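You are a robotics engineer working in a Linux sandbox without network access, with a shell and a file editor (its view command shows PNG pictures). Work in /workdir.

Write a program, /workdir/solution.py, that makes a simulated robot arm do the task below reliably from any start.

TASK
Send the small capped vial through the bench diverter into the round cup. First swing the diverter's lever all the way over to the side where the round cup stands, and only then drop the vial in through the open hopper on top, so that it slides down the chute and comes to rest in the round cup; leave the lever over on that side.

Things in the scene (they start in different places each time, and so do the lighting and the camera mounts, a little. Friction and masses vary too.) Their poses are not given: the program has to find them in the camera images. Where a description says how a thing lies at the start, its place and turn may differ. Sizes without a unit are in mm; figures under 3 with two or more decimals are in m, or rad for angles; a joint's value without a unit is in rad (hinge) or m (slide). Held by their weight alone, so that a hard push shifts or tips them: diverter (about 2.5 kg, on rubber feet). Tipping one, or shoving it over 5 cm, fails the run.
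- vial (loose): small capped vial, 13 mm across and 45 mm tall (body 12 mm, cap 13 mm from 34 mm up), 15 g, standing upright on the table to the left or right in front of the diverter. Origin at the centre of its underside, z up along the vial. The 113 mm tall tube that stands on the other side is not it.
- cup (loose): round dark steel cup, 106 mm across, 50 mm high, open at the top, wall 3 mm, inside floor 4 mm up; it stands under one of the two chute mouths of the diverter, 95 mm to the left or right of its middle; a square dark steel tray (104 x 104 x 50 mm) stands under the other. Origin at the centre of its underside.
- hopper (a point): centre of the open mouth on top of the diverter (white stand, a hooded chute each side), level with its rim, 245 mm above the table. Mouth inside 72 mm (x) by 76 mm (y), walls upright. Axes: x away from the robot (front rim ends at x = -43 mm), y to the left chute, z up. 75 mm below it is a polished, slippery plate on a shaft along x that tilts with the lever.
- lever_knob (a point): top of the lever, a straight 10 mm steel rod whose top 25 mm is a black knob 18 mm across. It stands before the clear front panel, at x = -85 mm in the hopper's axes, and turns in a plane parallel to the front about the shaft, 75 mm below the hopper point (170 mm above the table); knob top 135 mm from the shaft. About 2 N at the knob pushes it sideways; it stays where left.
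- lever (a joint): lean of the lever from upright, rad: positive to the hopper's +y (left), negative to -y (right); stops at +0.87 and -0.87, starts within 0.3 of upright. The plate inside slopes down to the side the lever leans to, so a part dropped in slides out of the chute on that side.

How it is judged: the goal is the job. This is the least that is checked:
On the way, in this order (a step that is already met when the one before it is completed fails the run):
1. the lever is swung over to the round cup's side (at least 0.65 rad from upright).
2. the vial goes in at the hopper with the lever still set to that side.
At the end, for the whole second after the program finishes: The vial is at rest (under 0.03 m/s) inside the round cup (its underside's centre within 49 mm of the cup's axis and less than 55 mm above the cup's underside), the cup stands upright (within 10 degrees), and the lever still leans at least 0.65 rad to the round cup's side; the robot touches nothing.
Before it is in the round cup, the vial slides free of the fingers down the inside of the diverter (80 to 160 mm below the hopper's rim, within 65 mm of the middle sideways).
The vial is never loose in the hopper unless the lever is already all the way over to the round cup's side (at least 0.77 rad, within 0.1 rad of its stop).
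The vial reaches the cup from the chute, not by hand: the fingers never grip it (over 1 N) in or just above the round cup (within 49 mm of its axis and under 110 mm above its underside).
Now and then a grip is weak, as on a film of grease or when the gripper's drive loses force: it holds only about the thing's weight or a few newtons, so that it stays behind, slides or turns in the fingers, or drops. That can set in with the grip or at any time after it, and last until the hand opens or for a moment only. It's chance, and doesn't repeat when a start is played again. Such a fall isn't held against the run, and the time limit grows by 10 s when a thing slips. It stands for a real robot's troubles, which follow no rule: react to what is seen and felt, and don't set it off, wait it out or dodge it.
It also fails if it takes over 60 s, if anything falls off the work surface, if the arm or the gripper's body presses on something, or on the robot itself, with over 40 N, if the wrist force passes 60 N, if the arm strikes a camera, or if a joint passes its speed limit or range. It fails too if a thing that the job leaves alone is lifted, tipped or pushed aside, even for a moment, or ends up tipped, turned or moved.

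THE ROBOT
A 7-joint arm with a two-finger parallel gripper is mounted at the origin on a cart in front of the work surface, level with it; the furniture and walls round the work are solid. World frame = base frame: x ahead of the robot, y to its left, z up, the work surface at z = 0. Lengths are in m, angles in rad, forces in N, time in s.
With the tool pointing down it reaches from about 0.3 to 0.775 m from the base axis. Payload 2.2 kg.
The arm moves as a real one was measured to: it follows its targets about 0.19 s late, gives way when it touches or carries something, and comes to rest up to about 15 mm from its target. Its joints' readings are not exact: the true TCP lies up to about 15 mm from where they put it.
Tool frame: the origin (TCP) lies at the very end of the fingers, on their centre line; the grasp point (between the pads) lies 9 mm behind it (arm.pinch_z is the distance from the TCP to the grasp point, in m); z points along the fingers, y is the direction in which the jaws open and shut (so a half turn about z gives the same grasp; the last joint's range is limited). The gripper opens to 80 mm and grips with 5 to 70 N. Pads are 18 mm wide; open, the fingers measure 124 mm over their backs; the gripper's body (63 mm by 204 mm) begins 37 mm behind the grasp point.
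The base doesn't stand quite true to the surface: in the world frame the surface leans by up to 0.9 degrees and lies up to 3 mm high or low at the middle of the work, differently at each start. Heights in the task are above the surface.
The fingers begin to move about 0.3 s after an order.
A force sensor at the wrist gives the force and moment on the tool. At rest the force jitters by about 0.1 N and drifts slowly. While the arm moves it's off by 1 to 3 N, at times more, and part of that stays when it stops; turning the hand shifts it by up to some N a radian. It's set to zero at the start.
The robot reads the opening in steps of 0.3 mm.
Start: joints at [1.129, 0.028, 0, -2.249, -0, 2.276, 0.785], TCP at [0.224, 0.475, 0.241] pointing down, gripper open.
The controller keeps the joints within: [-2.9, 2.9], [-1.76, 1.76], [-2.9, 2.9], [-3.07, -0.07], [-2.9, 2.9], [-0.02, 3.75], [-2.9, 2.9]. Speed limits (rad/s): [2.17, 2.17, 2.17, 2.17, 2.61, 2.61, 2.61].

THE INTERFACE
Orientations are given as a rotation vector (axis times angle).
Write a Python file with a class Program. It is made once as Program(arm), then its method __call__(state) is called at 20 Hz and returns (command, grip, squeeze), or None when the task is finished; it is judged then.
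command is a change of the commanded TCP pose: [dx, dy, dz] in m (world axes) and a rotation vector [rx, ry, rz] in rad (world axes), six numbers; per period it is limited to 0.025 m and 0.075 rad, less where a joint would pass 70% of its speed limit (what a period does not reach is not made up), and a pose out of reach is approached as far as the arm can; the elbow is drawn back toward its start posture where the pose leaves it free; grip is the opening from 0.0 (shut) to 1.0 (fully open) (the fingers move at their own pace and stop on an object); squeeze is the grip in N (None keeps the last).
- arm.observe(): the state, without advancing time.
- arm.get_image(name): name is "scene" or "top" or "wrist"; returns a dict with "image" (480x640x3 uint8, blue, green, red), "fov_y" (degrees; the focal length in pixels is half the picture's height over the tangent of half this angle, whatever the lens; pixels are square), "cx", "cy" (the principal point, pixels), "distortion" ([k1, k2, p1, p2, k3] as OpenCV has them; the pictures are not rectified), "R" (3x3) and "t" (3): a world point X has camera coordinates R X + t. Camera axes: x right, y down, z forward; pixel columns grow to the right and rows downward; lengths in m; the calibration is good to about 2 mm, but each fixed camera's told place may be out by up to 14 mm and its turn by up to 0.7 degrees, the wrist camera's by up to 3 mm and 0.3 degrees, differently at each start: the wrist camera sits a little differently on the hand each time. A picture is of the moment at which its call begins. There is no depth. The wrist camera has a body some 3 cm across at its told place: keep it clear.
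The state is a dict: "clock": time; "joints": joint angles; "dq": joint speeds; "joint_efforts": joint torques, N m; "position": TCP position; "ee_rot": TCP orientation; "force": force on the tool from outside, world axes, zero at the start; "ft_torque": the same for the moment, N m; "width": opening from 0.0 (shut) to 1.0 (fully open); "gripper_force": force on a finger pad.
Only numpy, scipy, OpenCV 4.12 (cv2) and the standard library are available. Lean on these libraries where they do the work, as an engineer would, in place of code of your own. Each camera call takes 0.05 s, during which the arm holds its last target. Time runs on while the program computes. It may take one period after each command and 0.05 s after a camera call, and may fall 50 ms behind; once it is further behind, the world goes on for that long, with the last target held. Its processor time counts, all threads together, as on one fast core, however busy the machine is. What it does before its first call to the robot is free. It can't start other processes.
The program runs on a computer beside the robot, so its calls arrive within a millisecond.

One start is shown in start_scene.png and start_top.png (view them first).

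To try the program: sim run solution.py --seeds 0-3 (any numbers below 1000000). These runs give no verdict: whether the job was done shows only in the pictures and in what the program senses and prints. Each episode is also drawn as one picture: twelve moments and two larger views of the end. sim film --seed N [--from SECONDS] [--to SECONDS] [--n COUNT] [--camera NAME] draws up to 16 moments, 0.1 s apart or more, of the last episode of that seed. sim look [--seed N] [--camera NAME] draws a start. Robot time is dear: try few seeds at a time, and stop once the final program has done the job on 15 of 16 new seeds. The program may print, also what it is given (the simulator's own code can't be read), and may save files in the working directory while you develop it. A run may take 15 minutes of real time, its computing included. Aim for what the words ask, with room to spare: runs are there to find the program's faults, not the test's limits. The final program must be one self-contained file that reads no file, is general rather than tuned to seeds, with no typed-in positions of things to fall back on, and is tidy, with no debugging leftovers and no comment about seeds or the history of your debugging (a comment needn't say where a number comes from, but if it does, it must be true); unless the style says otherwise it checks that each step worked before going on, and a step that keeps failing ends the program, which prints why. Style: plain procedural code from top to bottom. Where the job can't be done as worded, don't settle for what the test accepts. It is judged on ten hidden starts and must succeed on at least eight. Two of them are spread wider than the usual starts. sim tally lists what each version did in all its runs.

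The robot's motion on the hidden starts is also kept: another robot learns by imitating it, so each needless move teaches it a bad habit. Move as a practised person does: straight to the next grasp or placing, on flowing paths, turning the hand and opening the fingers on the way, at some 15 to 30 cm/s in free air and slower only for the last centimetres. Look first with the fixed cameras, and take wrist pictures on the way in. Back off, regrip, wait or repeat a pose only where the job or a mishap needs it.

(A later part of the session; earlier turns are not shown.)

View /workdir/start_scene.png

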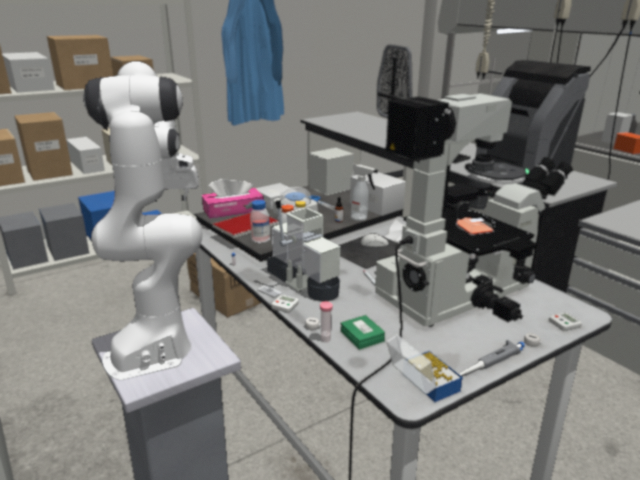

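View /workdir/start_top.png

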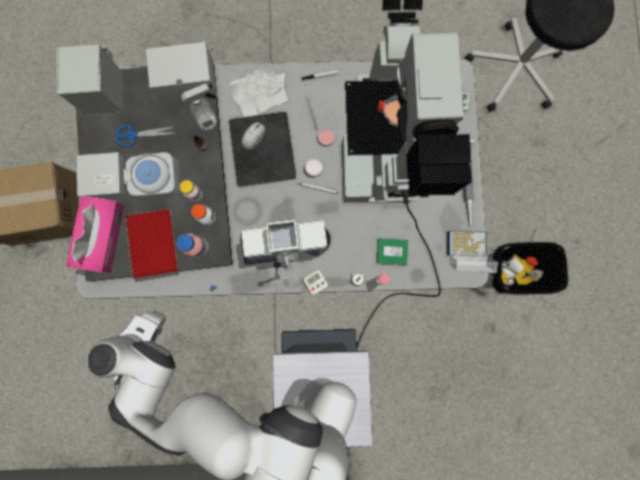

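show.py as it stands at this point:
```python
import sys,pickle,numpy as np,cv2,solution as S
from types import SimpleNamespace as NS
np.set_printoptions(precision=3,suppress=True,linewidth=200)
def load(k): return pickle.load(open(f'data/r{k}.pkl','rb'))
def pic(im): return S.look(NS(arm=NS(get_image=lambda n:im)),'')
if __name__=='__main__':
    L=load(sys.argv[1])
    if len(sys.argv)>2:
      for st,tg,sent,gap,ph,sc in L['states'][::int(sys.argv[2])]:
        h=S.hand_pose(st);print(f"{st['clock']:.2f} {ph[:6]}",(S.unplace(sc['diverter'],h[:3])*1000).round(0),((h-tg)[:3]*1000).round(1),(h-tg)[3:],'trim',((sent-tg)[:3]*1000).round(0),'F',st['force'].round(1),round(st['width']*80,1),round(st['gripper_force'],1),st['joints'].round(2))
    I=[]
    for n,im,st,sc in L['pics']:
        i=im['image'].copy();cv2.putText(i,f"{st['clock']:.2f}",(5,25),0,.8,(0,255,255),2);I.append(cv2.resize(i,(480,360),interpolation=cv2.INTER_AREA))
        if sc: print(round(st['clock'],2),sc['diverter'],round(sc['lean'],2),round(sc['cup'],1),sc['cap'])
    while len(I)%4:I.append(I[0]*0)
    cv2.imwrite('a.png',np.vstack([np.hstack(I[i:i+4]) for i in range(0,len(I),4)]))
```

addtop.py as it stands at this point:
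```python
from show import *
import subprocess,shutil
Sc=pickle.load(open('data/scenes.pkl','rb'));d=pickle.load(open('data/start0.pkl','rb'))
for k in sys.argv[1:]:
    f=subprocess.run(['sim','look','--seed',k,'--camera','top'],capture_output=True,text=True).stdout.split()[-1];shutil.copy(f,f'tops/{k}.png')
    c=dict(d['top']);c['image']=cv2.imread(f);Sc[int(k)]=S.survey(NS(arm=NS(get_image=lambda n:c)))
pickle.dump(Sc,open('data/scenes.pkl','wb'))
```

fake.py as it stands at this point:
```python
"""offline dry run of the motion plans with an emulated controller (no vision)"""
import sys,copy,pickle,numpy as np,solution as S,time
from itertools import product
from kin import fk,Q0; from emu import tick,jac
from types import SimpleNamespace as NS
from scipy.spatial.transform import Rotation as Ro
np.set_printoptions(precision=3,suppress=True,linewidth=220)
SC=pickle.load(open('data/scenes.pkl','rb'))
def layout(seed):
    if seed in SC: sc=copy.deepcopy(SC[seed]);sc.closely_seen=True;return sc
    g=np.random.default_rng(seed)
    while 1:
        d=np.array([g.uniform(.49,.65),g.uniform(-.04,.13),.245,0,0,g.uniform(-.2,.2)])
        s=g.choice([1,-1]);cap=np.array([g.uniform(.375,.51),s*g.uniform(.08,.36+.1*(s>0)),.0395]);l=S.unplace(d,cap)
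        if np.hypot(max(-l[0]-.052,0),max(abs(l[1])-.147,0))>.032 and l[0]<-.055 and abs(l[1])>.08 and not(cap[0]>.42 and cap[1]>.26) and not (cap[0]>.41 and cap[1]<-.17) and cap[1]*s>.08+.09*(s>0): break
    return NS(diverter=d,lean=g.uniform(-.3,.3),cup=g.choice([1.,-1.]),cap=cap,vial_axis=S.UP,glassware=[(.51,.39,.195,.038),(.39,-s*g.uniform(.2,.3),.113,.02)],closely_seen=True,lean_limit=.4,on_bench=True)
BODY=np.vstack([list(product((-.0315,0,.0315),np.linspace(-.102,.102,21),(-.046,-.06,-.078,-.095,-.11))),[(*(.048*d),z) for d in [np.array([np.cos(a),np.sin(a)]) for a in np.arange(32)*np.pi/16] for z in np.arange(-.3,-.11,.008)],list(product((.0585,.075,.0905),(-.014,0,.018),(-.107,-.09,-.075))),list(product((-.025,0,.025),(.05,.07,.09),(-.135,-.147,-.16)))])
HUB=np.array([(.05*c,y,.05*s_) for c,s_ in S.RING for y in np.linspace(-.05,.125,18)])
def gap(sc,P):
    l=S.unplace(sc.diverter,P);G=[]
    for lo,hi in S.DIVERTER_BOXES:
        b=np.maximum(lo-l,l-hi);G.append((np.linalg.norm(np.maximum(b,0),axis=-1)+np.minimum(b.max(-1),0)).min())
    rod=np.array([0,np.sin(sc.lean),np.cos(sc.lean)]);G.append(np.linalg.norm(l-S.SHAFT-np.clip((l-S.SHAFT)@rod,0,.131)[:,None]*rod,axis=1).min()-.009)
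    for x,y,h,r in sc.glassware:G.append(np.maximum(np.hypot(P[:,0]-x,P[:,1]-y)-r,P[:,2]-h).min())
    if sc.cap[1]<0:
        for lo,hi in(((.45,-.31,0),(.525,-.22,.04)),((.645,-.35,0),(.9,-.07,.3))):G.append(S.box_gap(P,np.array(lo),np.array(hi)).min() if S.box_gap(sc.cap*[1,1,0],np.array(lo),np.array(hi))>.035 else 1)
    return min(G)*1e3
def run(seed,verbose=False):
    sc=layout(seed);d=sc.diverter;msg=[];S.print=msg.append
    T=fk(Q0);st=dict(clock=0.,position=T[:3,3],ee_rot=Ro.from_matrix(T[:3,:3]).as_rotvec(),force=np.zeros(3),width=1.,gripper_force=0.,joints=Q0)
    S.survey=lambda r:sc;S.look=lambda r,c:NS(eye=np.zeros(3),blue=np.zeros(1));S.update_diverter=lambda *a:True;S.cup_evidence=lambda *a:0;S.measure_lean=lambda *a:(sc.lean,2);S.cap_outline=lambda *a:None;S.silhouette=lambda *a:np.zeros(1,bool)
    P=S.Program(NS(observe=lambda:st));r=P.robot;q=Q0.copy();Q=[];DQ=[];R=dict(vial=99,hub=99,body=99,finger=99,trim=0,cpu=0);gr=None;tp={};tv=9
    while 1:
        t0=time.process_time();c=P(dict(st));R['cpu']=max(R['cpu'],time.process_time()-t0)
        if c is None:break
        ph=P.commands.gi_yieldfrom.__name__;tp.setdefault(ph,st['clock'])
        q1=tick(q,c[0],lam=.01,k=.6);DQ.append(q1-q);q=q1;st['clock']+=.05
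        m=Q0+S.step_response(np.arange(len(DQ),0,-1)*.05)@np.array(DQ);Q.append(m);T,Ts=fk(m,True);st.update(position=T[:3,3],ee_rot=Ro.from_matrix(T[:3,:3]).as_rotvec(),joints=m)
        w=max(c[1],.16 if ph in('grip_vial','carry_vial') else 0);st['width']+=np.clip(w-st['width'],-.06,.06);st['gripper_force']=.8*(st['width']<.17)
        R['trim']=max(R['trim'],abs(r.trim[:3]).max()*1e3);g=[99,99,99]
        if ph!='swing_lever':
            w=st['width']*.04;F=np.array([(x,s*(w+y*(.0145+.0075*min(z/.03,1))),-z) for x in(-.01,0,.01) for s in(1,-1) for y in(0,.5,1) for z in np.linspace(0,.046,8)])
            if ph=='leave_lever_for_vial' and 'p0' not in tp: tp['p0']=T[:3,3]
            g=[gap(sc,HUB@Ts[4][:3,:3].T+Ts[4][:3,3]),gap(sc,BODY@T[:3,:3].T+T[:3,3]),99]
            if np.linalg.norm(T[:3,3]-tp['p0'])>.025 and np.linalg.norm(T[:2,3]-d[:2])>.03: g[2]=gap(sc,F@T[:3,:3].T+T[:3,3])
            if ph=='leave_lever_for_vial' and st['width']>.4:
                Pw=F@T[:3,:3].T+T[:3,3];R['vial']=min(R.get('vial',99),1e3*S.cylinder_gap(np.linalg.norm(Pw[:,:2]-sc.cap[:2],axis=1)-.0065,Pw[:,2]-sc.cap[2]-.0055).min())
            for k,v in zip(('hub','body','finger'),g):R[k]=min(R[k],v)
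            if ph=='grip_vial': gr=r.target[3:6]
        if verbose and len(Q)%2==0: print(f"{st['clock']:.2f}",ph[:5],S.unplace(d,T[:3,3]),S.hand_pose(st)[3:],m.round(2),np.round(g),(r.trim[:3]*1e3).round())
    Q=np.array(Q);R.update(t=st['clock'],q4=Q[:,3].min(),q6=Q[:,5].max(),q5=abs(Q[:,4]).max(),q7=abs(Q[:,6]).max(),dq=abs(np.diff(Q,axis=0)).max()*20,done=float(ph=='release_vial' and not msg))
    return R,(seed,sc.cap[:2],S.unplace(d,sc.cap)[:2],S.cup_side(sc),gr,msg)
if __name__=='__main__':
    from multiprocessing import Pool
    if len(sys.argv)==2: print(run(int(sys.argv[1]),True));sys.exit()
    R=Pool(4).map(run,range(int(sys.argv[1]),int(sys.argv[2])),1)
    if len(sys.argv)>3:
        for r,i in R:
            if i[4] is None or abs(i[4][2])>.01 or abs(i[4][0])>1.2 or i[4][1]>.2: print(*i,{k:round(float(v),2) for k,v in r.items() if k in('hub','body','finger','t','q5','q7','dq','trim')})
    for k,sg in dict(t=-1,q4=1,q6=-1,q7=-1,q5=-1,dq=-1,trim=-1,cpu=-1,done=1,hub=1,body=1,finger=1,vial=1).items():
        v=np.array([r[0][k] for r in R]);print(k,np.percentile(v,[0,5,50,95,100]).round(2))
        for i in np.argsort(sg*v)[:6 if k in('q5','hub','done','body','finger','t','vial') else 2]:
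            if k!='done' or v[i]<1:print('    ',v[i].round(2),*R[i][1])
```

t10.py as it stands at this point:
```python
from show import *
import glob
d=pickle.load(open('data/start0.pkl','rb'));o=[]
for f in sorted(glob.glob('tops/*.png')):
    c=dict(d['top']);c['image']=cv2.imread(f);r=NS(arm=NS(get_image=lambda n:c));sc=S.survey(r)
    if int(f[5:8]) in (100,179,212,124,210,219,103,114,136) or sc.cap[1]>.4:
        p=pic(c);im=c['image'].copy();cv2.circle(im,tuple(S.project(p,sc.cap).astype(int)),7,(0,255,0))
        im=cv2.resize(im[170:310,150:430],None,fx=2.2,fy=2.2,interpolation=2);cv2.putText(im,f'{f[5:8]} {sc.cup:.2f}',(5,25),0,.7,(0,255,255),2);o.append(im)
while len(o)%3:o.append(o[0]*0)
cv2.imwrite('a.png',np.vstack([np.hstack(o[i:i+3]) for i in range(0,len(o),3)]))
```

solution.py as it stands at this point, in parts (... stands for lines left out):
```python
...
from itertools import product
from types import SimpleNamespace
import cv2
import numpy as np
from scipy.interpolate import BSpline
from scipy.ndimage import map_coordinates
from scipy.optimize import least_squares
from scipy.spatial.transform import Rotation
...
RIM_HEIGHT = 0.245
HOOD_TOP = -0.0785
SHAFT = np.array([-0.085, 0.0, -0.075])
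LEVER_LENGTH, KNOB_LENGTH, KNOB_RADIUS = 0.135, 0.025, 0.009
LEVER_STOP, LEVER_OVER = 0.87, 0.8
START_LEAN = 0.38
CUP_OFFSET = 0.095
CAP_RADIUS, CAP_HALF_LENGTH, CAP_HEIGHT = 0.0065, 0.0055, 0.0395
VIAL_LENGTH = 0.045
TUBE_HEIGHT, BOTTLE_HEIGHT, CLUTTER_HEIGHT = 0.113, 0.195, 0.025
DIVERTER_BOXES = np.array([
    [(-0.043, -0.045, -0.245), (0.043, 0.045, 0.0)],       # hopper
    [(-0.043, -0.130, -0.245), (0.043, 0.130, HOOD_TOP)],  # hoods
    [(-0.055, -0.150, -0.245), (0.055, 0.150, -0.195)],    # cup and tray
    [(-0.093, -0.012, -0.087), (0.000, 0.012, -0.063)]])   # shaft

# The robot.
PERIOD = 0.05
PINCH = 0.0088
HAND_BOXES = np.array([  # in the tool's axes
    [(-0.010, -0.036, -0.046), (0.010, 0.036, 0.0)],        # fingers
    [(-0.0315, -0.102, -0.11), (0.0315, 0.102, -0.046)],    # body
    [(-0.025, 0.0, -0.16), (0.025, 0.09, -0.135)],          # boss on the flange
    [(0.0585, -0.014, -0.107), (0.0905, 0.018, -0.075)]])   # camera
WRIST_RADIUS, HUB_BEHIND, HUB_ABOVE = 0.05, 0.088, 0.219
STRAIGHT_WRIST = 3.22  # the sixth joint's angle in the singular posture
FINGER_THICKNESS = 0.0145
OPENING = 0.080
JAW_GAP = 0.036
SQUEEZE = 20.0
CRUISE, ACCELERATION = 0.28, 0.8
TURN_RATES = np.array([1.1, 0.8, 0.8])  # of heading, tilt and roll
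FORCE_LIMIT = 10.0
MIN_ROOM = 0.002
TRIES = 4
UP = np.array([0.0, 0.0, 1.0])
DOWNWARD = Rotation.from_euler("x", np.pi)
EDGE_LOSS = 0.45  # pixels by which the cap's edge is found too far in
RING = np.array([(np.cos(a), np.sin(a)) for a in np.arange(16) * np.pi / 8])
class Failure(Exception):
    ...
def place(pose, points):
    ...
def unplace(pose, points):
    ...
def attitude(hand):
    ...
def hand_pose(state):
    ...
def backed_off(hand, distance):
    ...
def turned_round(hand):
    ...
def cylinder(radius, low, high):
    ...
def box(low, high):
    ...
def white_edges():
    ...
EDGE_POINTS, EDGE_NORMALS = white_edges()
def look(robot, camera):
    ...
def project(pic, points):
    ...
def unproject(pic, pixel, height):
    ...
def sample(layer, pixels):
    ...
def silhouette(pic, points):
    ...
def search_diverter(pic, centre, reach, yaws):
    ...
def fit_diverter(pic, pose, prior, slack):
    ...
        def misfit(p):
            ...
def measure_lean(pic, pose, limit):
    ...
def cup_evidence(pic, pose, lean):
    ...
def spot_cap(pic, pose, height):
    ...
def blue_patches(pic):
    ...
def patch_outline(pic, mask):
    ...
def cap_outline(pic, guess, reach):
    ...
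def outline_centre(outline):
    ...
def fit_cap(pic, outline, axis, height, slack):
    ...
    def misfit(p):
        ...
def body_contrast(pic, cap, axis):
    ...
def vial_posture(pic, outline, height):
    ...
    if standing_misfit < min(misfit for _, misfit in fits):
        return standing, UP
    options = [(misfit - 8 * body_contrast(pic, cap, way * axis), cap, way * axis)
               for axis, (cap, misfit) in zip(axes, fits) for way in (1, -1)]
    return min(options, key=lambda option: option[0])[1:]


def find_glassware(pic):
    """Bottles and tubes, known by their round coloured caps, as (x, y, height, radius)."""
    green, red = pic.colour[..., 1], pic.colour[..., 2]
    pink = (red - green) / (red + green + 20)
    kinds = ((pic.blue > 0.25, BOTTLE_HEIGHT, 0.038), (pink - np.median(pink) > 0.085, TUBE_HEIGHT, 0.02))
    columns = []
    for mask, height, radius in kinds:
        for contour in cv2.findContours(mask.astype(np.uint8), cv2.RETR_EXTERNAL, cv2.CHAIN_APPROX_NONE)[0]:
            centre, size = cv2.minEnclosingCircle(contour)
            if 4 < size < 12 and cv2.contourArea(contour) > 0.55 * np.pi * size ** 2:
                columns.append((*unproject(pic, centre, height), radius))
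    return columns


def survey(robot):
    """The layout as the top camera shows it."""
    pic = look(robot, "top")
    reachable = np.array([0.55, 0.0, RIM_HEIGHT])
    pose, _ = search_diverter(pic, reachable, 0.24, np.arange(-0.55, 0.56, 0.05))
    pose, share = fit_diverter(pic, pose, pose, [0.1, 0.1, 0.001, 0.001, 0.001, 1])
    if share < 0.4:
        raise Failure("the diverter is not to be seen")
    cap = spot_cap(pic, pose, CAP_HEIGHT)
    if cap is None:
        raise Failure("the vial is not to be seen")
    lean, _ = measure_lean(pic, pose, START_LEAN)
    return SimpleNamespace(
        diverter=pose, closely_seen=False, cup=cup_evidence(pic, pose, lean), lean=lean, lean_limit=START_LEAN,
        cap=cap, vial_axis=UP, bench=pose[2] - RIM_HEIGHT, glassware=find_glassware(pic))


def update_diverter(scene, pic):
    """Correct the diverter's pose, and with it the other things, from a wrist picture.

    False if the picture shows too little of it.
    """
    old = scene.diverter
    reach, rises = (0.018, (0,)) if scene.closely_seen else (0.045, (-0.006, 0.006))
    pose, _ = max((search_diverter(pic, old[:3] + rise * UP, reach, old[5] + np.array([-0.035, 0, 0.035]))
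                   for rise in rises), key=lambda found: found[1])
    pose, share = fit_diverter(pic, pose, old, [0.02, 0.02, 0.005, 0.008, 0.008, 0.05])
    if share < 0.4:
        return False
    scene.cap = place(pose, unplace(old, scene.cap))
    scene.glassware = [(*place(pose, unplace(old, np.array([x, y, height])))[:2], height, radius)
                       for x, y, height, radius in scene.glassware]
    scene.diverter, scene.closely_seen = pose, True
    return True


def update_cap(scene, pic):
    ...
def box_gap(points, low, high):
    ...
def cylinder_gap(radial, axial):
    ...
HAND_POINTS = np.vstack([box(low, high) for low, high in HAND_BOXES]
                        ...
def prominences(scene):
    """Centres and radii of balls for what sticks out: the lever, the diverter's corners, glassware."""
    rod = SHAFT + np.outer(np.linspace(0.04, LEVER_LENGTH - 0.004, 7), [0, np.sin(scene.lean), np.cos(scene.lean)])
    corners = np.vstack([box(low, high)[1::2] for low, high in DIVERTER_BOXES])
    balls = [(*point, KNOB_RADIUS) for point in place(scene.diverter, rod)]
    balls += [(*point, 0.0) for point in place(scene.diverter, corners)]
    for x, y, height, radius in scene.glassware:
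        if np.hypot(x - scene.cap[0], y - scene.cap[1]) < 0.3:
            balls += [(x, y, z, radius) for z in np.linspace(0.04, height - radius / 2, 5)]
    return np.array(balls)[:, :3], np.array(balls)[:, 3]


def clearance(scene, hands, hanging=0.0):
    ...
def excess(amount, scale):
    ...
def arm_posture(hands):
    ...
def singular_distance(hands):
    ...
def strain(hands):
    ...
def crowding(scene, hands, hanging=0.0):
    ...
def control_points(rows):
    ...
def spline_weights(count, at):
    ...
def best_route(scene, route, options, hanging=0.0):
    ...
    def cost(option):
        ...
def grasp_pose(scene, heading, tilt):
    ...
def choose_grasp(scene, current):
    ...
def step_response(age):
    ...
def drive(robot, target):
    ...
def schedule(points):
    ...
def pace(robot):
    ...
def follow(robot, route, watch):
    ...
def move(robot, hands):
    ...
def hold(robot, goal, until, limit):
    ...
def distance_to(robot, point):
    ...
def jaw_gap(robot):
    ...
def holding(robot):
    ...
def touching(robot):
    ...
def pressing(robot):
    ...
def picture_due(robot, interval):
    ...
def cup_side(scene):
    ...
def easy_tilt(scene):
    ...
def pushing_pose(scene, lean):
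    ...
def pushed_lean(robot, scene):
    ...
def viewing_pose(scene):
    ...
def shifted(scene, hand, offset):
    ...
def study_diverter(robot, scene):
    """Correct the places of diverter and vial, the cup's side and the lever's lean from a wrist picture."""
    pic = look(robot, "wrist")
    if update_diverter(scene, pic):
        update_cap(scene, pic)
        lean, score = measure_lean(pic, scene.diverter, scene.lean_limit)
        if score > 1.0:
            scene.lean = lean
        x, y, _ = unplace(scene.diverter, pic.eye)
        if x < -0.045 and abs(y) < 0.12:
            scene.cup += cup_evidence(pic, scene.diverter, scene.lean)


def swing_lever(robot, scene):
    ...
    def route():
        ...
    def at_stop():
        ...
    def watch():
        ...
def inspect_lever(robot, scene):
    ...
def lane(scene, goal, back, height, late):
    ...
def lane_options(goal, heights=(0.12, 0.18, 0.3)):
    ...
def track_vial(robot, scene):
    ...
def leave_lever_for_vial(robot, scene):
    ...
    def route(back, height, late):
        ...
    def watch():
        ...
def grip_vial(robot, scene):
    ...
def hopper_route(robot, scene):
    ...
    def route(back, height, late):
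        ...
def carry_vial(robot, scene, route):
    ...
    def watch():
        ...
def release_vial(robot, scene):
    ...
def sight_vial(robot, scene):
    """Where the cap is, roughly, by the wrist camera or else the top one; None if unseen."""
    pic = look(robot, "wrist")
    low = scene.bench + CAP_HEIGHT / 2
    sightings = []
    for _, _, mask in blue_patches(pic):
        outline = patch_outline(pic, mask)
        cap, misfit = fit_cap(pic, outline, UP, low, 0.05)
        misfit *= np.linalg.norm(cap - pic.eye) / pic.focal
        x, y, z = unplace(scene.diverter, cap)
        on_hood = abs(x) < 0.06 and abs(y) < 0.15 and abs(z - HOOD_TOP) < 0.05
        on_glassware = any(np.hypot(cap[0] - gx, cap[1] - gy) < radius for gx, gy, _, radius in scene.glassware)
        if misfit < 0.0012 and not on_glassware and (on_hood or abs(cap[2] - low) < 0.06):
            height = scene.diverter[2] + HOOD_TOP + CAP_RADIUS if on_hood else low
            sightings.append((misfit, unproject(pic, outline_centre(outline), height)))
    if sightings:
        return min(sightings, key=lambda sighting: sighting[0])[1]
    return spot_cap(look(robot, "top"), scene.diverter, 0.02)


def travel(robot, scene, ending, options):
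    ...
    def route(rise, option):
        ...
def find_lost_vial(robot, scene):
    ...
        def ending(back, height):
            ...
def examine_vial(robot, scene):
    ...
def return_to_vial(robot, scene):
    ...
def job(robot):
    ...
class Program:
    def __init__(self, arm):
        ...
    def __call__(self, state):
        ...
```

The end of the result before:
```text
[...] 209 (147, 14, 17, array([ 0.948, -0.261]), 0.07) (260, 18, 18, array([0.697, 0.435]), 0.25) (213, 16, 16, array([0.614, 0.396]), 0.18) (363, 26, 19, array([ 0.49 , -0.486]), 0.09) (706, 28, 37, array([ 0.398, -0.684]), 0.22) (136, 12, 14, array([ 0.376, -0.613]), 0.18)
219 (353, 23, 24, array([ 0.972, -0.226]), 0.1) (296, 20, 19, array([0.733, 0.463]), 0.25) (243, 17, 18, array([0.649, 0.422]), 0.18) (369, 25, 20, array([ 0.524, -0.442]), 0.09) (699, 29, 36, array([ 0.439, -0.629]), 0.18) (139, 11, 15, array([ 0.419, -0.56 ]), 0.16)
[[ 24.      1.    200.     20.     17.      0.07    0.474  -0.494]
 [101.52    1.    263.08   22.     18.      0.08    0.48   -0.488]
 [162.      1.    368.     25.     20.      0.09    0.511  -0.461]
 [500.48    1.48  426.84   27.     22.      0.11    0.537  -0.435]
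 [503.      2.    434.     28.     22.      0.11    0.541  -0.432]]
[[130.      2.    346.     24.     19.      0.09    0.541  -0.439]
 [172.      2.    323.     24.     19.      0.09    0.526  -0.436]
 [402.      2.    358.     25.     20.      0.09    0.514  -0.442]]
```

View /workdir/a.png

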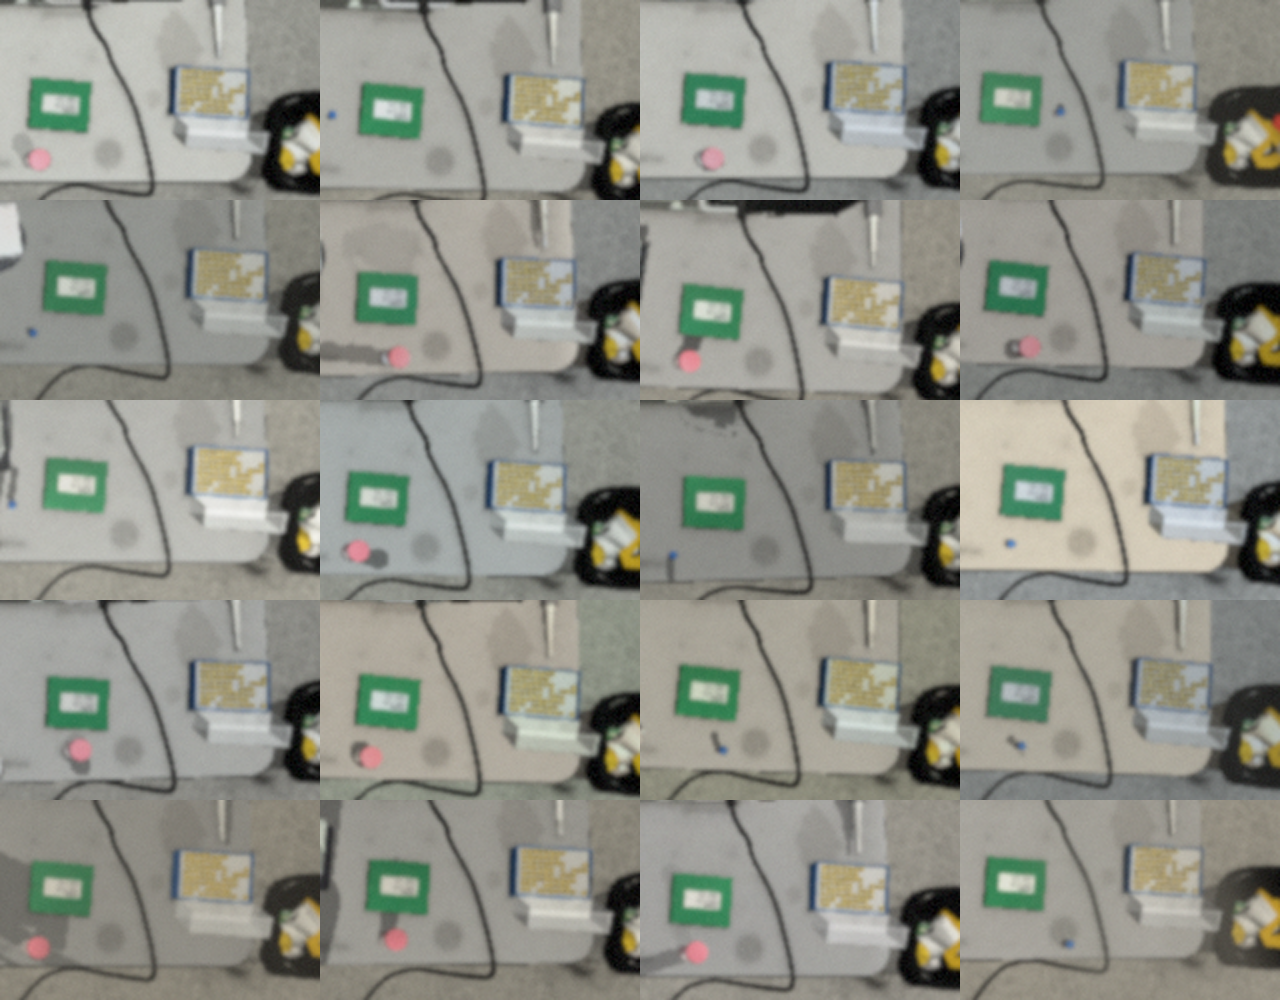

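```bash
cd /workdir && cat > t25.py <<'E'
from show import *
import glob
d=pickle.load(open('data/start0.pkl','rb'));Sc=pickle.load(open('data/scenes.pkl','rb'))
def load(k):
    c=dict(d['top']);c['image']=cv2.imread(f'tops/{k}.png');return S.look(NS(arm=NS(get_image=lambda n:c)),'top')
def gc(pic):
    b,g,r=cv2.split(pic.colour);m=((g-np.maximum(r,b))/(g+r+20)>.1).astype(np.uint8)
    c=max(cv2.findContours(m,cv2.RETR_EXTERNAL,cv2.CHAIN_APPROX_NONE)[0],key=cv2.contourArea);return cv2.minAreaRect(c)
p0=load(101);g0=np.array(gc(p0)[0]);Z=3;im=cv2.resize(p0.image[120:330,50:510],None,fx=Z,fy=Z,interpolation=cv2.INTER_CUBIC)
sz=[]
for k,sc in Sc.items():
    p=load(k);r=gc(p);sz.append(sorted(r[1]));px=S.project(p,sc.cap)-r[0]+g0
    cv2.circle(im,tuple(((px-[50,120]+.5)*Z).astype(int)),3,(255,0,0),-1)
print(np.percentile(sz,[0,50,100],axis=0));C=np.array([s.cap for s in Sc.values()]);print(np.percentile(C,[0,5,50,95,100],axis=0))
print(sorted([(round(s.cap[1],3),round(s.cap[0],3),k) for k,s in Sc.items()])[:14]);print(sorted([(round(s.cap[1],3),round(s.cap[0],3),k) for k,s in Sc.items()])[-10:])
cv2.imwrite('a.png',im)
E
python3 t25.py | sed 's/np.float64//g'
```

View /workdir/a.png

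```text
[[23.392 28.608]
 [24.926 30.   ]
 [26.94  31.325]]
[[ 0.361 -0.346  0.028]
 [ 0.378 -0.309  0.038]
 [ 0.421  0.158  0.039]
 [ 0.5    0.345  0.039]
 [ 0.533  0.458  0.04 ]]
[((-0.346), (0.397), 216), ((-0.331), (0.441), 107), ((-0.318), (0.474), 503), ((-0.317), (0.413), 137), ((-0.315), (0.403), 173), ((-0.314), (0.403), 140), ((-0.31), (0.381), 196), ((-0.308), (0.395), 158), ((-0.307), (0.459), 500), ((-0.304), (0.382), 197), ((-0.301), (0.373), 101), ((-0.3), (0.41), 203), ((-0.299), (0.412), 217), ((-0.29), (0.438), 106)]
[((0.337), (0.404), 200), ((0.34), (0.372), 214), ((0.345), (0.396), 202), ((0.346), (0.424), 199), ((0.347), (0.396), 207), ((0.383), (0.41), 178), ((0.402), (0.368), 175), ((0.406), (0.416), 168), ((0.449), (0.388), 211), ((0.458), (0.431), 172)]
```

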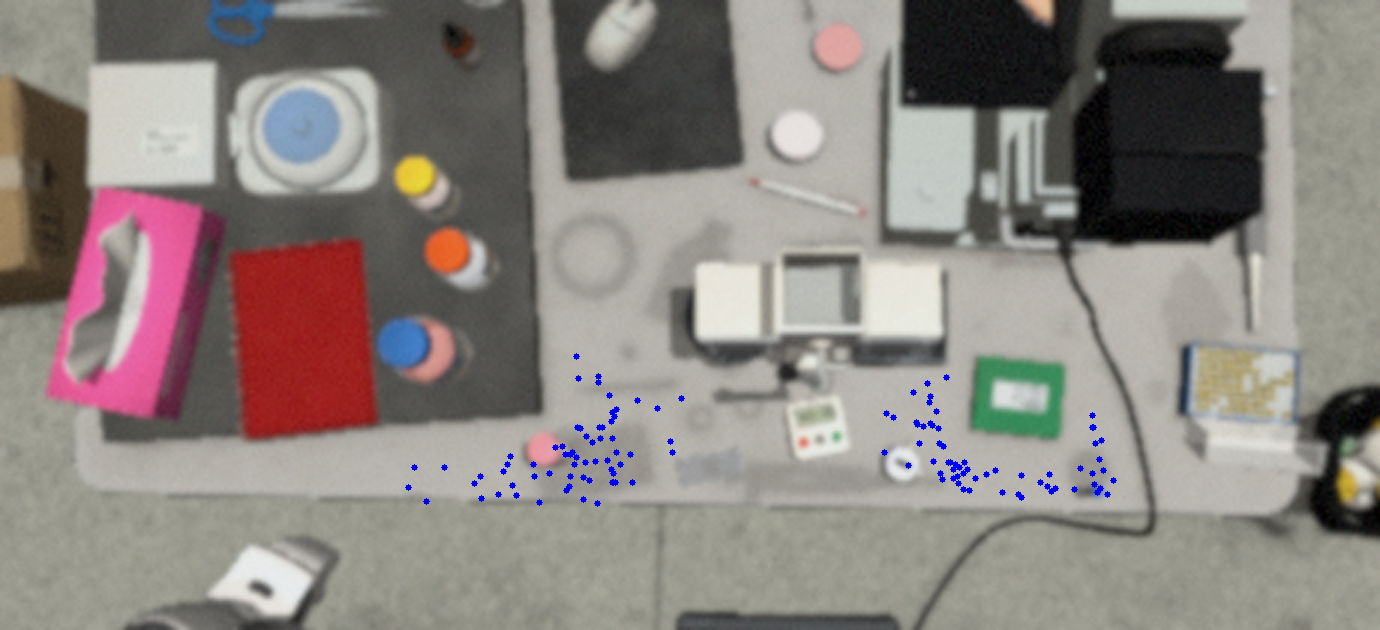

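```bash
cd /workdir && cp solution.py old4.py && python3 - <<'E'
s=open('solution.py').read()
def rep(a,b):
    global s
    assert s.count(a)==1,a
    s=s.replace(a,b)
a=s.index('def find_glassware');b=s.index('def survey')
s=s[:a]+'''def blobs(mask):
    return cv2.findContours(mask.astype(np.uint8), cv2.RETR_EXTERNAL, cv2.CHAIN_APPROX_NONE)[0]


def find_glassware(pic):
    """Balls (x, y, z, radius) for bottles and tubes, which are known by their round coloured caps."""
    green, red = pic.colour[..., 1], pic.colour[..., 2]
    pink = (red - green) / (red + green + 20)
    kinds = ((pic.blue > 0.25, BOTTLE_HEIGHT, 0.038), (pink - np.median(pink) > 0.085, TUBE_HEIGHT, 0.02))
    balls = []
    for mask, height, radius in kinds:
        for blob in blobs(mask):
            centre, size = cv2.minEnclosingCircle(blob)
            if 4 < size < 12 and cv2.contourArea(blob) > 0.55 * np.pi * size ** 2:
                x, y, _ = unproject(pic, centre, height)
                balls += [(x, y, z, radius) for z in np.linspace(0.04, height - radius / 2, 5)]
    return balls


def find_boxes(pic):
    """Balls for the rim of the green slide box, and for the open box of pale yellow pipette tips."""
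    blue, green, red = cv2.split(pic.colour / np.median(pic.colour[::8, ::8], axis=(0, 1)))
    balls = []
    for blob in blobs((green - np.maximum(red, blue)) / (green + red + 0.15) > 0.1):
        if 300 < cv2.contourArea(blob) < 1200:
            corners = np.array([unproject(pic, p, SLIDE_BOX_HEIGHT) for p in cv2.boxPoints(cv2.minAreaRect(blob))])
            corners += 0.15 * (corners.mean(0) - corners) - 0.006 * UP
            rim = np.linspace(corners, np.roll(corners, 1, axis=0), 4, endpoint=False)
            balls += [(*point, 0.006) for point in rim.reshape(-1, 3)]
    yellow = cv2.blur((np.minimum(green, red) - blue) / (green + blue + 0.15), (7, 7))
    for blob in blobs(yellow > 0.05):
        x, y, w, h = cv2.boundingRect(blob)
        if 140 < cv2.contourArea(blob) < 550 and yellow[y:y + h, x:x + w].max() < 0.22:
            tips = unproject(pic, blob.mean((0, 1)), TIP_BOX_HEIGHT)
            balls += [(*(tips + offset), 0.015) for offset in TIP_BOX_BALLS]
    return balls


'''+s[b:]
rep('''TUBE_HEIGHT, BOTTLE_HEIGHT, CLUTTER_HEIGHT = 0.113, 0.195, 0.025
''','''TUBE_HEIGHT, BOTTLE_HEIGHT, CLUTTER_HEIGHT = 0.113, 0.195, 0.025
SLIDE_BOX_HEIGHT, TIP_BOX_HEIGHT = 0.038, 0.06
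TIP_BOX_BALLS = np.array([  # from the middle of the tips
    *product((-0.015, 0.025), (-0.01, 0.04), (-0.01,)),             # box
    *product((-0.078, -0.048), (-0.01, 0.04), (0.0, 0.03, 0.06))])  # open lid
''')
rep('''bench=pose[2] - RIM_HEIGHT, glassware=find_glassware(pic))''','''bench=pose[2] - RIM_HEIGHT,
        obstacles=np.reshape(find_glassware(pic) + find_boxes(pic), (-1, 4)))''')
rep('''    scene.glassware = [(*place(pose, unplace(old, np.array([x, y, height])))[:2], height, radius)
                       for x, y, height, radius in scene.glassware]
''','''    scene.obstacles[:, :2] = place(pose, unplace(old, scene.obstacles[:, :3]))[:, :2]
''')
rep('''    for x, y, height, radius in scene.glassware:
        if np.hypot(x - scene.cap[0], y - scene.cap[1]) < 0.3:
            balls += [(x, y, z, radius) for z in np.linspace(0.04, height - radius / 2, 5)]
    return np.array(balls)[:, :3], np.array(balls)[:, 3]
''','''    x, y, z, _ = scene.obstacles.T
    balls = np.vstack([balls, scene.obstacles[np.hypot(x - scene.cap[0], y - scene.cap[1]) < 0.07 + 2 * z]])
    return balls[:, :3], balls[:, 3]
''')
rep("the diverter's corners, glassware.","the diverter's corners, things near the vial.")
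rep('"""Centres and radii of balls for what sticks out: the lever,','"""Centres and radii of balls for the lever,')
rep('''        on_glassware = any(np.hypot(cap[0] - gx, cap[1] - gy) < radius for gx, gy, _, radius in scene.glassware)
        if misfit < 0.0012 and not on_glassware and''','''        on_obstacle = any(np.linalg.norm(scene.obstacles[:, :2] - cap[:2], axis=1) < scene.obstacles[:, 3])
        if misfit < 0.0012 and not on_obstacle and''')
rep("abs(y) < 0.12:","abs(y) < 0.07:")
open('solution.py','w').write(s)
f=open('fake.py').read()
f=f.replace("glassware=[(.51,.39,.195,.038),(.39,-s*g.uniform(.2,.3),.113,.02)]","obstacles=np.array([(x,y,z,r) for x,y,h,r in [(.51,.39,.195,.038),(.39,-s*g.uniform(.2,.3),.113,.02)] for z in np.linspace(.04,h-r/2,5)])")
f=f.replace("for x,y,h,r in sc.glassware:G.append(np.maximum(np.hypot(P[:,0]-x,P[:,1]-y)-r,P[:,2]-h).min())","G.append((np.linalg.norm(P[:,None]-sc.obstacles[:,:3],axis=-1)-sc.obstacles[:,3]).min())")
f=f.replace("(((.45,-.31,0),(.525,-.22,.04)),((.645,-.35,0),(.9,-.07,.3)))","(((.645,-.35,0),(.9,-.07,.3)),)")
open('fake.py','w').write(f)
E
cat > t26.py <<'E'
from show import *
import glob,time
d=pickle.load(open('data/start0.pkl','rb'));Sc={};tiles=[];cnt=[]
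for f in sorted(glob.glob('tops/*.png')):
    k=int(f[5:-4]);c=dict(d['top']);c['image']=cv2.imread(f);r=NS(arm=NS(get_image=lambda n:c));Sc[k]=sc=S.survey(r);pic=S.look(r,'top')
    t0=time.process_time();S.find_boxes(pic);t=time.process_time()-t0
    o=sc.obstacles;near=(o[:,0]<.7)&(o[:,0]>.25)&(abs(o[:,1])<.7);n=[int(((o[:,3]==x)&near).sum()) for x in(.006,.015,.02,.038)];cnt.append(tuple(n))
    if n[:2]!=[16,16]:print(k,n,o[(o[:,3]==.015)&near][::16,:2])
    if k in(500,503,216,107,169,159):
        im=cv2.resize(pic.image[200:310,350:510],None,fx=4,fy=4,interpolation=cv2.INTER_CUBIC)
        for b in o:cv2.circle(im,tuple(((S.project(pic,b[:3])-[350,200]+.5)*4).astype(int)),int(b[3]*1300),(0,0,255),1)
        tiles.append(im)
from collections import Counter;print(Counter(cnt),t)
pickle.dump(Sc,open('data/scenes.pkl','wb'));cv2.imwrite('a.png',np.vstack([np.hstack(tiles[i:i+2]) for i in(0,2,4)]))
E
OMP_NUM_THREADS=1 OPENBLAS_NUM_THREADS=1 python3 t26.py
```

View /workdir/a.png

```text
138 [16, 32, 15, 5] [[ 0.479 -0.467]
 [ 0.616  0.402]]
173 [0, 16, 15, 5] [[ 0.477 -0.471]]
Counter({(16, 16, 10, 5): 93, (16, 16, 15, 5): 31, (16, 32, 15, 5): 1, (0, 16, 15, 5): 1, (16, 16, 5, 5): 1}) 0.009113543000001556
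```

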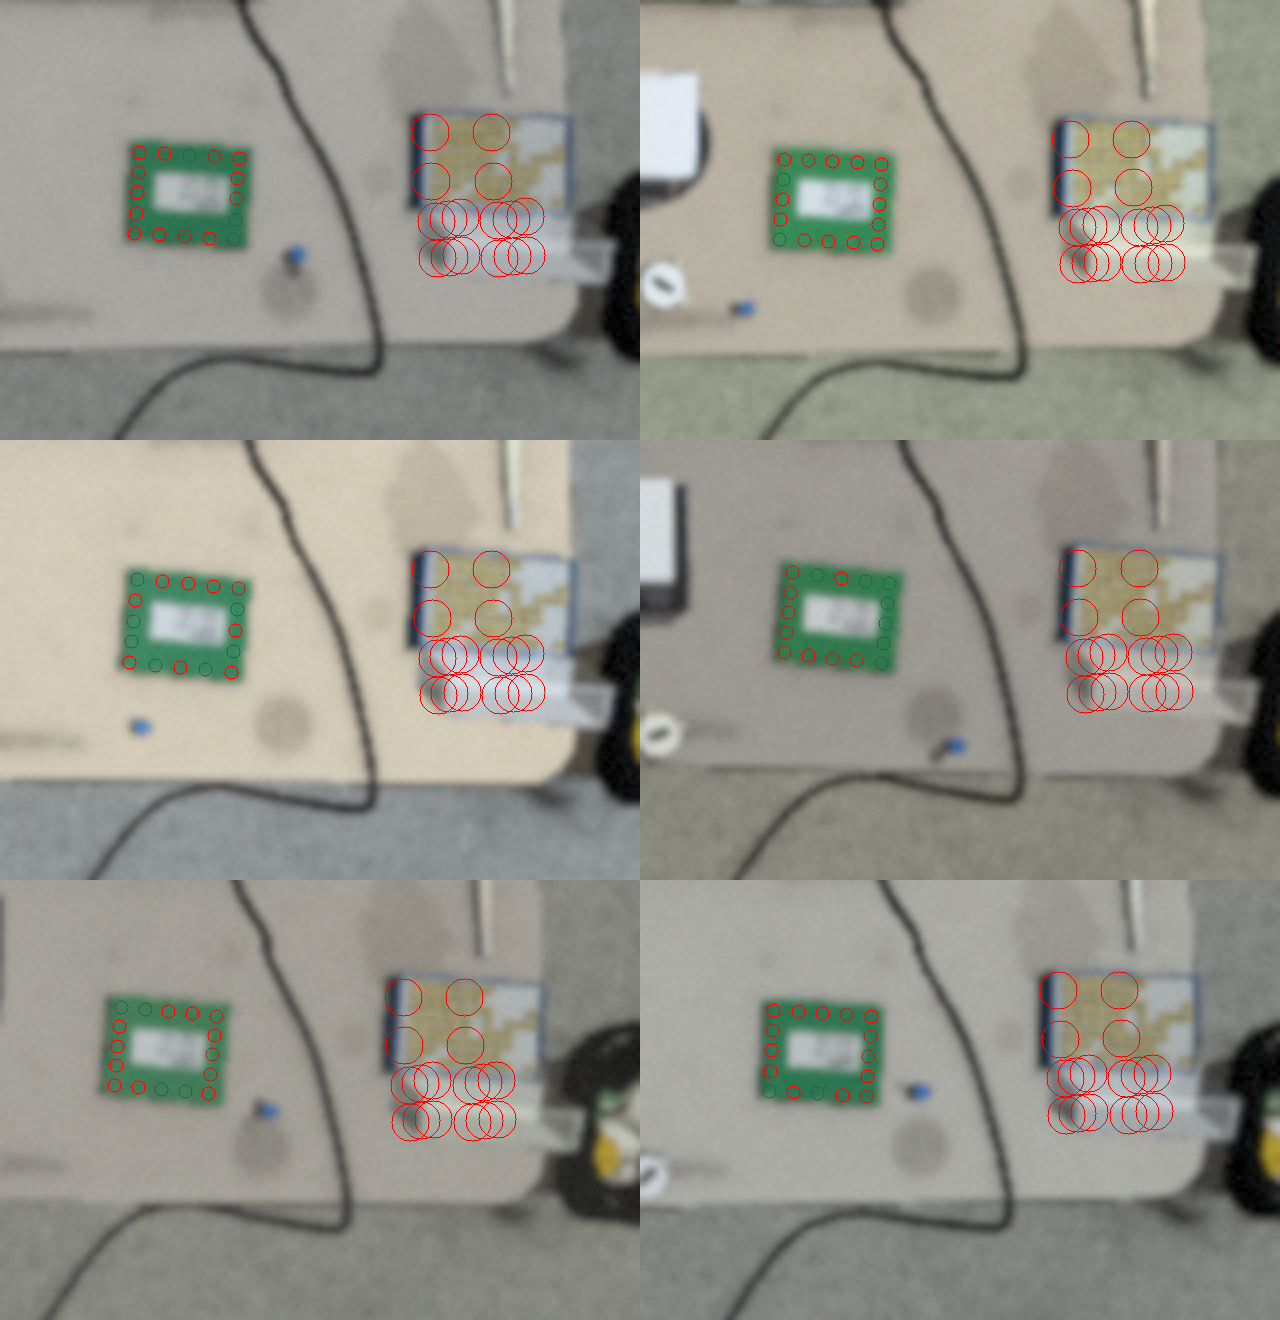

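```bash
cd /workdir && python3 - <<'E'
s=open('solution.py').read()
def rep(a,b):
    global s
    assert s.count(a)==1,a
    s=s.replace(a,b)
rep('''    blue, green, red = cv2.split(pic.colour / np.median(pic.colour[::8, ::8], axis=(0, 1)))
    balls = []
    for blob in blobs((green - np.maximum(red, blue)) / (green + red + 0.15) > 0.1):''','''    blue, green, red = cv2.split(pic.colour)
    balls = []
    for blob in blobs((green - np.maximum(red, blue)) / (green + red + 20) > 0.1):''')
rep('''    yellow = cv2.blur((np.minimum(green, red) - blue) / (green + blue + 0.15), (7, 7))
''','''    blue, green, red = (layer / np.median(layer[::8, ::8]) for layer in (blue, green, red))
    yellow = cv2.blur((np.minimum(green, red) - blue) / (green + blue + 0.15), (7, 7))
''')
rep("max() < 0.22","max() < 0.2")
open('solution.py','w').write(s)
E
export OMP_NUM_THREADS=1 OPENBLAS_NUM_THREADS=1; python3 t26.py; python3 fake.py 100 220 1 | cut -c1-200; for k in 500 503; do python3 fake.py $k | tail -1; done
```

```text
Counter({(16, 16, 10, 5): 93, (16, 16, 15, 5): 33, (16, 16, 5, 5): 1}) 0.00658360599999952
100 [0.533 0.278] [-0.084  0.154] 1 [2.992 0.42  0.   ] [] {'hub': 69.52, 'body': 8.48, 'finger': 15.37, 'trim': 0.82, 't': 14.05, 'q5': 0.38, 'q7': 2.06, 'dq': 1.14}
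103 [0.388 0.254] [-0.112  0.17 ] 1 [0.3  0.36 0.  ] [] {'hub': 89.82, 'body': 21.16, 'finger': 18.68, 'trim': 0.51, 't': 11.05, 'q5': 0.22, 'q7': 1.12, 'dq': 1.3}
109 [ 0.461 -0.139] [-0.07  -0.226] 1 [-1.2  0.   0. ] [] {'hub': 55.46, 'body': 23.2, 'finger': 19.45, 'trim': 0.51, 't': 10.9, 'q5': 0.18, 'q7': 1.69, 'dq': 0.95}
110 [ 0.442 -0.112] [-0.094 -0.212] -1 [-0.15  0.36  0.  ] [] {'hub': 47.37, 'body': 21.49, 'finger': 17.43, 'trim': 1.12, 't': 11.1, 'q5': 0.37, 'q7': 1.24, 'dq': 1.13}
115 [0.415 0.225] [-0.126  0.114] 1 [0.45 0.42 0.  ] [] {'hub': 99.0, 'body': 15.58, 'finger': 19.23, 'trim': 0.42, 't': 11.35, 'q5': 0.2, 'q7': 1.09, 'dq': 1.31}
116 [0.462 0.233] [-0.126  0.132] -1 [0.45 0.42 0.  ] [] {'hub': 99.0, 'body': 23.77, 'finger': 20.0, 'trim': 0.46, 't': 11.05, 'q5': 0.13, 'q7': 1.06, 'dq': 1.24}
120 [ 0.435 -0.132] [-0.144 -0.132] -1 [-0.3   0.36  0.  ] [] {'hub': 91.84, 'body': 24.02, 'finger': 19.42, 'trim': 0.79, 't': 10.95, 'q5': 0.26, 'q7': 1.0, 'dq': 1.31}
121 [ 0.467 -0.286] [-0.074 -0.33 ] 1 [1.35 0.   0.  ] [] {'hub': 52.31, 'body': 24.45, 'finger': 18.1, 'trim': 0.5, 't': 12.35, 'q5': 0.31, 'q7': 1.33, 'dq': 1.77}
124 [0.496 0.232] [-0.086  0.138] 1 [3.142 0.42  0.   ] [] {'hub': 97.32, 'body': 20.58, 'finger': 17.37, 'trim': 0.83, 't': 14.0, 'q5': 0.4, 'q7': 2.31, 'dq': 1.19}
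125 [0.458 0.133] [-0.14  0.1 ] 1 [0.15 0.42 0.  ] [] {'hub': 99.0, 'body': 31.41, 'finger': 20.79, 'trim': 0.41, 't': 10.95, 'q5': 0.19, 'q7': 1.13, 'dq': 1.3}
129 [0.43  0.221] [-0.118  0.11 ] -1 [0.3  0.42 0.  ] [] {'hub': 99.0, 'body': 14.25, 'finger': 18.04, 'trim': 0.45, 't': 10.8, 'q5': 0.14, 'q7': 1.12, 'dq': 1.29}
150 [ 0.458 -0.146] [-0.076 -0.256] -1 [-0.9   0.24  0.  ] [] {'hub': 18.69, 'body': 27.58, 'finger': 16.36, 'trim': 0.46, 't': 10.7, 'q5': 0.2, 'q7': 1.42, 'dq': 1.12}
156 [ 0.408 -0.155] [-0.118 -0.16 ] -1 [-0.3  0.3  0. ] [] {'hub': 63.46, 'body': 26.47, 'finger': 18.32, 'trim': 1.11, 't': 11.0, 'q5': 0.34, 'q7': 1.17, 'dq': 1.15}
159 [ 0.396 -0.173] [-0.134 -0.184] -1 [-0.3   0.24  0.  ] [] {'hub': 43.71, 'body': 33.66, 'finger': 18.63, 'trim': 0.92, 't': 10.65, 'q5': 0.36, 'q7': 1.07, 'dq': 1.12}
176 [0.432 0.192] [-0.13   0.098] 1 [0.45 0.42 0.  ] [] {'hub': 99.0, 'body': 21.75, 'finger': 19.76, 'trim': 0.42, 't': 10.95, 'q5': 0.18, 'q7': 1.03, 'dq': 1.31}
179 [0.496 0.229] [-0.09   0.106] -1 [2.692 0.18  0.   ] [] {'hub': 55.9, 'body': 9.49, 'finger': 14.39, 'trim': 0.42, 't': 12.2, 'q5': 0.21, 'q7': 2.09, 'dq': 1.07}
181 [0.45  0.253] [-0.144  0.126] 1 [0.45 0.42 0.  ] [] {'hub': 99.0, 'body': 25.98, 'finger': 21.23, 'trim': 0.4, 't': 11.1, 'q5': 0.17, 'q7': 1.17, 'dq': 1.23}
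188 [ 0.45  -0.083] [-0.128 -0.082] -1 [-0.15  0.42  0.  ] [] {'hub': 99.0, 'body': 27.03, 'finger': 19.4, 'trim': 0.71, 't': 11.2, 'q5': 0.22, 'q7': 1.01, 'dq': 1.35}
192 [0.433 0.211] [-0.116  0.114] 1 [0.3  0.48 0.  ] [] {'hub': 99.0, 'body': 9.57, 'finger': 20.42, 'trim': 0.49, 't': 10.8, 'q5': 0.16, 'q7': 1.26, 'dq': 1.29}
205 [0.48  0.199] [-0.106  0.18 ] 1 [0.15 0.42 0.  ] [] {'hub': 95.14, 'body': 21.03, 'finger': 20.4, 'trim': 0.42, 't': 11.35, 'q5': 0.22, 'q7': 1.09, 'dq': 1.23}
210 [ 0.456 -0.122] [-0.096 -0.132] -1 [-0.3   0.48  0.  ] [] {'hub': 68.88, 'body': 7.67, 'finger': 14.88, 'trim': 0.96, 't': 11.3, 'q5': 0.26, 'q7': 1.04, 'dq': 1.32}
212 [ 0.51  -0.153] [-0.06  -0.166] -1 [-1.942  0.42   0.   ] [] {'hub': 50.5, 'body': 9.82, 'finger': 6.27, 'trim': 1.88, 't': 14.5, 'q5': 0.34, 'q7': 2.7, 'dq': 1.56}
213 [0.48  0.195] [-0.12  0.12] 1 [0.3  0.48 0.  ] [] {'hub': 99.0, 'body': 18.57, 'finger': 20.29, 'trim': 0.4, 't': 11.55, 'q5': 0.19, 'q7': 1.12, 'dq': 1.24}
219 [0.412 0.231] [-0.112  0.162] 1 [0.45 0.42 0.  ] [] {'hub': 99.0, 'body': 23.9, 'finger': 19.37, 'trim': 0.48, 't': 11.3, 'q5': 0.21, 'q7': 0.98, 'dq': 1.31}
t [ 9.55 10.1  10.95 12.21 14.5 ]
     14.5 212 [ 0.51  -0.153] [-0.06  -0.166] -1 [-1.942  0.42   0.   ] []
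     14.05 100 [0.533 0.278] [-0.084  0.154] 1 [2.992 0.42  0.   ] []
     14.0 124 [0.496 0.232] [-0.086  0.138] 1 [3.142 0.42  0.   ] []
     12.55 183 [ 0.408 -0.275] [-0.184 -0.416] 1 [-0.15  0.06  0.  ] []
     12.45 180 [ 0.4   -0.265] [-0.172 -0.392] 1 [-0.15  0.    0.  ] []
     12.35 121 [ 0.467 -0.286] [-0.074 -0.33 ] 1 [1.35 0.   0.  ] []
q4 [-2.95 -2.91 -2.75 -2.63 -2.56]
     -2.95 212 [ 0.51  -0.153] [-0.06  -0.166] -1 [-1.942  0.42   0.   ] []
     -2.93 210 [ 0.456 -0.122] [-0.096 -0.132] -1 [-0.3   0.48  0.  ] []
q6 [2.7  2.75 2.88 3.55 3.66]
     3.66 210 [ 0.456 -0.122] [-0.096 -0.132] -1 [-0.3   0.48  0.  ] []
     3.64 192 [0.433 0.211] [-0.116  0.114] 1 [0.3  0.48 0.  ] []
q7 [0.88 0.98 1.26 1.92 2.7 ]
     2.7 212 [ 0.51  -0.153] [-0.06  -0.166] -1 [-1.942  0.42   0.   ] []
     2.51 175 [0.368 0.402] [-0.198  0.322] -1 [-0.75  0.    0.  ] []
q5 [0.09 0.13 0.22 0.34 0.4 ]
     0.4 124 [0.496 0.232] [-0.086  0.138] 1 [3.142 0.42  0.   ] []
     0.4 106 [ 0.438 -0.29 ] [-0.076 -0.37 ] -1 [1.2 0.  0. ] []
     0.38 100 [0.533 0.278] [-0.084  0.154] 1 [2.992 0.42  0.   ] []
     0.37 110 [ 0.442 -0.112] [-0.094 -0.212] -1 [-0.15  0.36  0.  ] []
     0.37 197 [ 0.382 -0.304] [-0.194 -0.408] -1 [0.9 0.  0. ] []
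     0.36 159 [ 0.396 -0.173] [-0.134 -0.184] -1 [-0.3   0.24  0.  ] []
dq [0.64 0.68 0.86 1.36 1.84]
     1.84 106 [ 0.438 -0.29 ] [-0.076 -0.37 ] -1 [1.2 0.  0. ] []
     1.77 121 [ 0.467 -0.286] [-0.074 -0.33 ] 1 [1.35 0.   0.  ] []
trim [0.37 0.41 0.56 0.86 7.36]
     7.36 106 [ 0.438 -0.29 ] [-0.076 -0.37 ] -1 [1.2 0.  0. ] []
     1.88 212 [ 0.51  -0.153] [-0.06  -0.166] -1 [-1.942  0.42   0.   ] []
cpu [0.07 0.08 0.08 0.12 0.13]
     0.13 120 [ 0.435 -0.132] [-0.144 -0.132] -1 [-0.3   0.36  0.  ] []
     0.13 156 [ 0.408 -0.155] [-0.118 -0.16 ] -1 [-0.3  0.3  0. ] []
done [1. 1. 1. 1. 1.]
hub [18.69 31.8  95.45 99.   99.  ]
     18.69 150 [ 0.458 -0.146] [-0.076 -0.256] -1 [-0.9   0.24  0.  ] []
     25.74 154 [ 0.429 -0.137] [-0.108 -0.248] -1 [-0.75  0.06  0.  ] []
     27.58 136 [0.43  0.271] [-0.114  0.188] 1 [-0.3  0.   0. ] []
     28.52 182 [ 0.405 -0.128] [-0.11  -0.268] -1 [-0.  0.  0.] []
     29.22 194 [ 0.411 -0.192] [-0.122 -0.176] 1 [-0.15  0.    0.  ] []
     29.52 134 [ 0.45  -0.156] [-0.148 -0.244] -1 [-0.9  0.   0. ] []
body [ 7.67 14.17 26.92 35.49 37.81]
     7.67 210 [ 0.456 -0.122] [-0.096 -0.132] -1 [-0.3   0.48  0.  ] []
     8.48 100 [0.533 0.278] [-0.084  0.154] 1 [2.992 0.42  0.   ] []
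     9.49 179 [0.496 0.229] [-0.09   0.106] -1 [2.692 0.18  0.   ] []
     9.57 192 [0.433 0.211] [-0.116  0.114] 1 [0.3  0.48 0.  ] []
     9.82 212 [ 0.51  -0.153] [-0.06  -0.166] -1 [-1.942  0.42   0.   ] []
     12.71 123 [0.441 0.274] [-0.112  0.146] -1 [0.15 0.06 0.  ] []
finger [ 6.27 15.77 18.55 21.24 21.79]
     6.27 212 [ 0.51  -0.153] [-0.06  -0.166] -1 [-1.942  0.42   0.   ] []
     14.39 179 [0.496 0.229] [-0.09   0.106] -1 [2.692 0.18  0.   ] []
     14.88 210 [ 0.456 -0.122] [-0.096 -0.132] -1 [-0.3   0.48  0.  ] []
     15.37 100 [0.533 0.278] [-0.084  0.154] 1 [2.992 0.42  0.   ] []
     15.53 147 [ 0.374 -0.213] [-0.142 -0.342] -1 [-0.  0.  0.] []
     15.56 187 [ 0.403 -0.254] [-0.116 -0.388] -1 [-0.15  0.    0.  ] []
vial [ 8.49 10.   11.11 11.36 11.47]
     8.49 150 [ 0.458 -0.146] [-0.076 -0.256] -1 [-0.9   0.24  0.  ] []
     8.55 212 [ 0.51  -0.153] [-0.06  -0.166] -1 [-1.942  0.42   0.   ] []
     8.85 205 [0.48  0.199] [-0.106  0.18 ] 1 [0.15 0.42 0.  ] []
     8.91 103 [0.388 0.254] [-0.112  0.17 ] 1 [0.3  0.36 0.  ] []
     9.66 129 [0.43  0.221] [-0.118  0.11 ] -1 [0.3  0.42 0.  ] []
     9.9 192 [0.433 0.211] [-0.116  0.114] 1 [0.3  0.48 0.  ] []
({'vial': np.float64(10.756788746537987), 'hub': 99, 'body': np.float64(21.95207939365812), 'finger': np.float64(20.02385871024688), 'trim': np.float64(0.42672075003655424), 'cpu': 0.08823670699999997, 't': 12.100000000000037, 'q4': np.float64(-2.684327854446926), 'q6': np.float64(2.8000135433661746), 'q5': np.float64(0.3139116268021692), 'q7': np.float64(1.0919639875953262), 'dq': np.float64(1.6295514614442341), 'done': 1.0}, (500, array([ 0.459, -0.307]), array([-0.116, -0.366]), 1, array([0.9 , 0.06, 0.  ]), []))
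({'vial': np.float64(11.271194024209848), 'hub': 99, 'body': np.float64(25.378530284168665), 'finger': np.float64(19.000725971432466), 'trim': np.float64(0.39043531880403665), 'cpu': 0.09251186700000003, 't': 11.500000000000028, 'q4': np.float64(-2.6155774354286674), 'q6': np.float64(2.8651810307593926), 'q5': np.float64(0.2591455895724321), 'q7': np.float64(1.0700370518870044), 'dq': np.float64(1.6206953492047305), 'done': 1.0}, (503, array([ 0.474, -0.318]), array([-0.156, -0.404]), -1, array([1.05, 0.  , 0.  ]), []))
```

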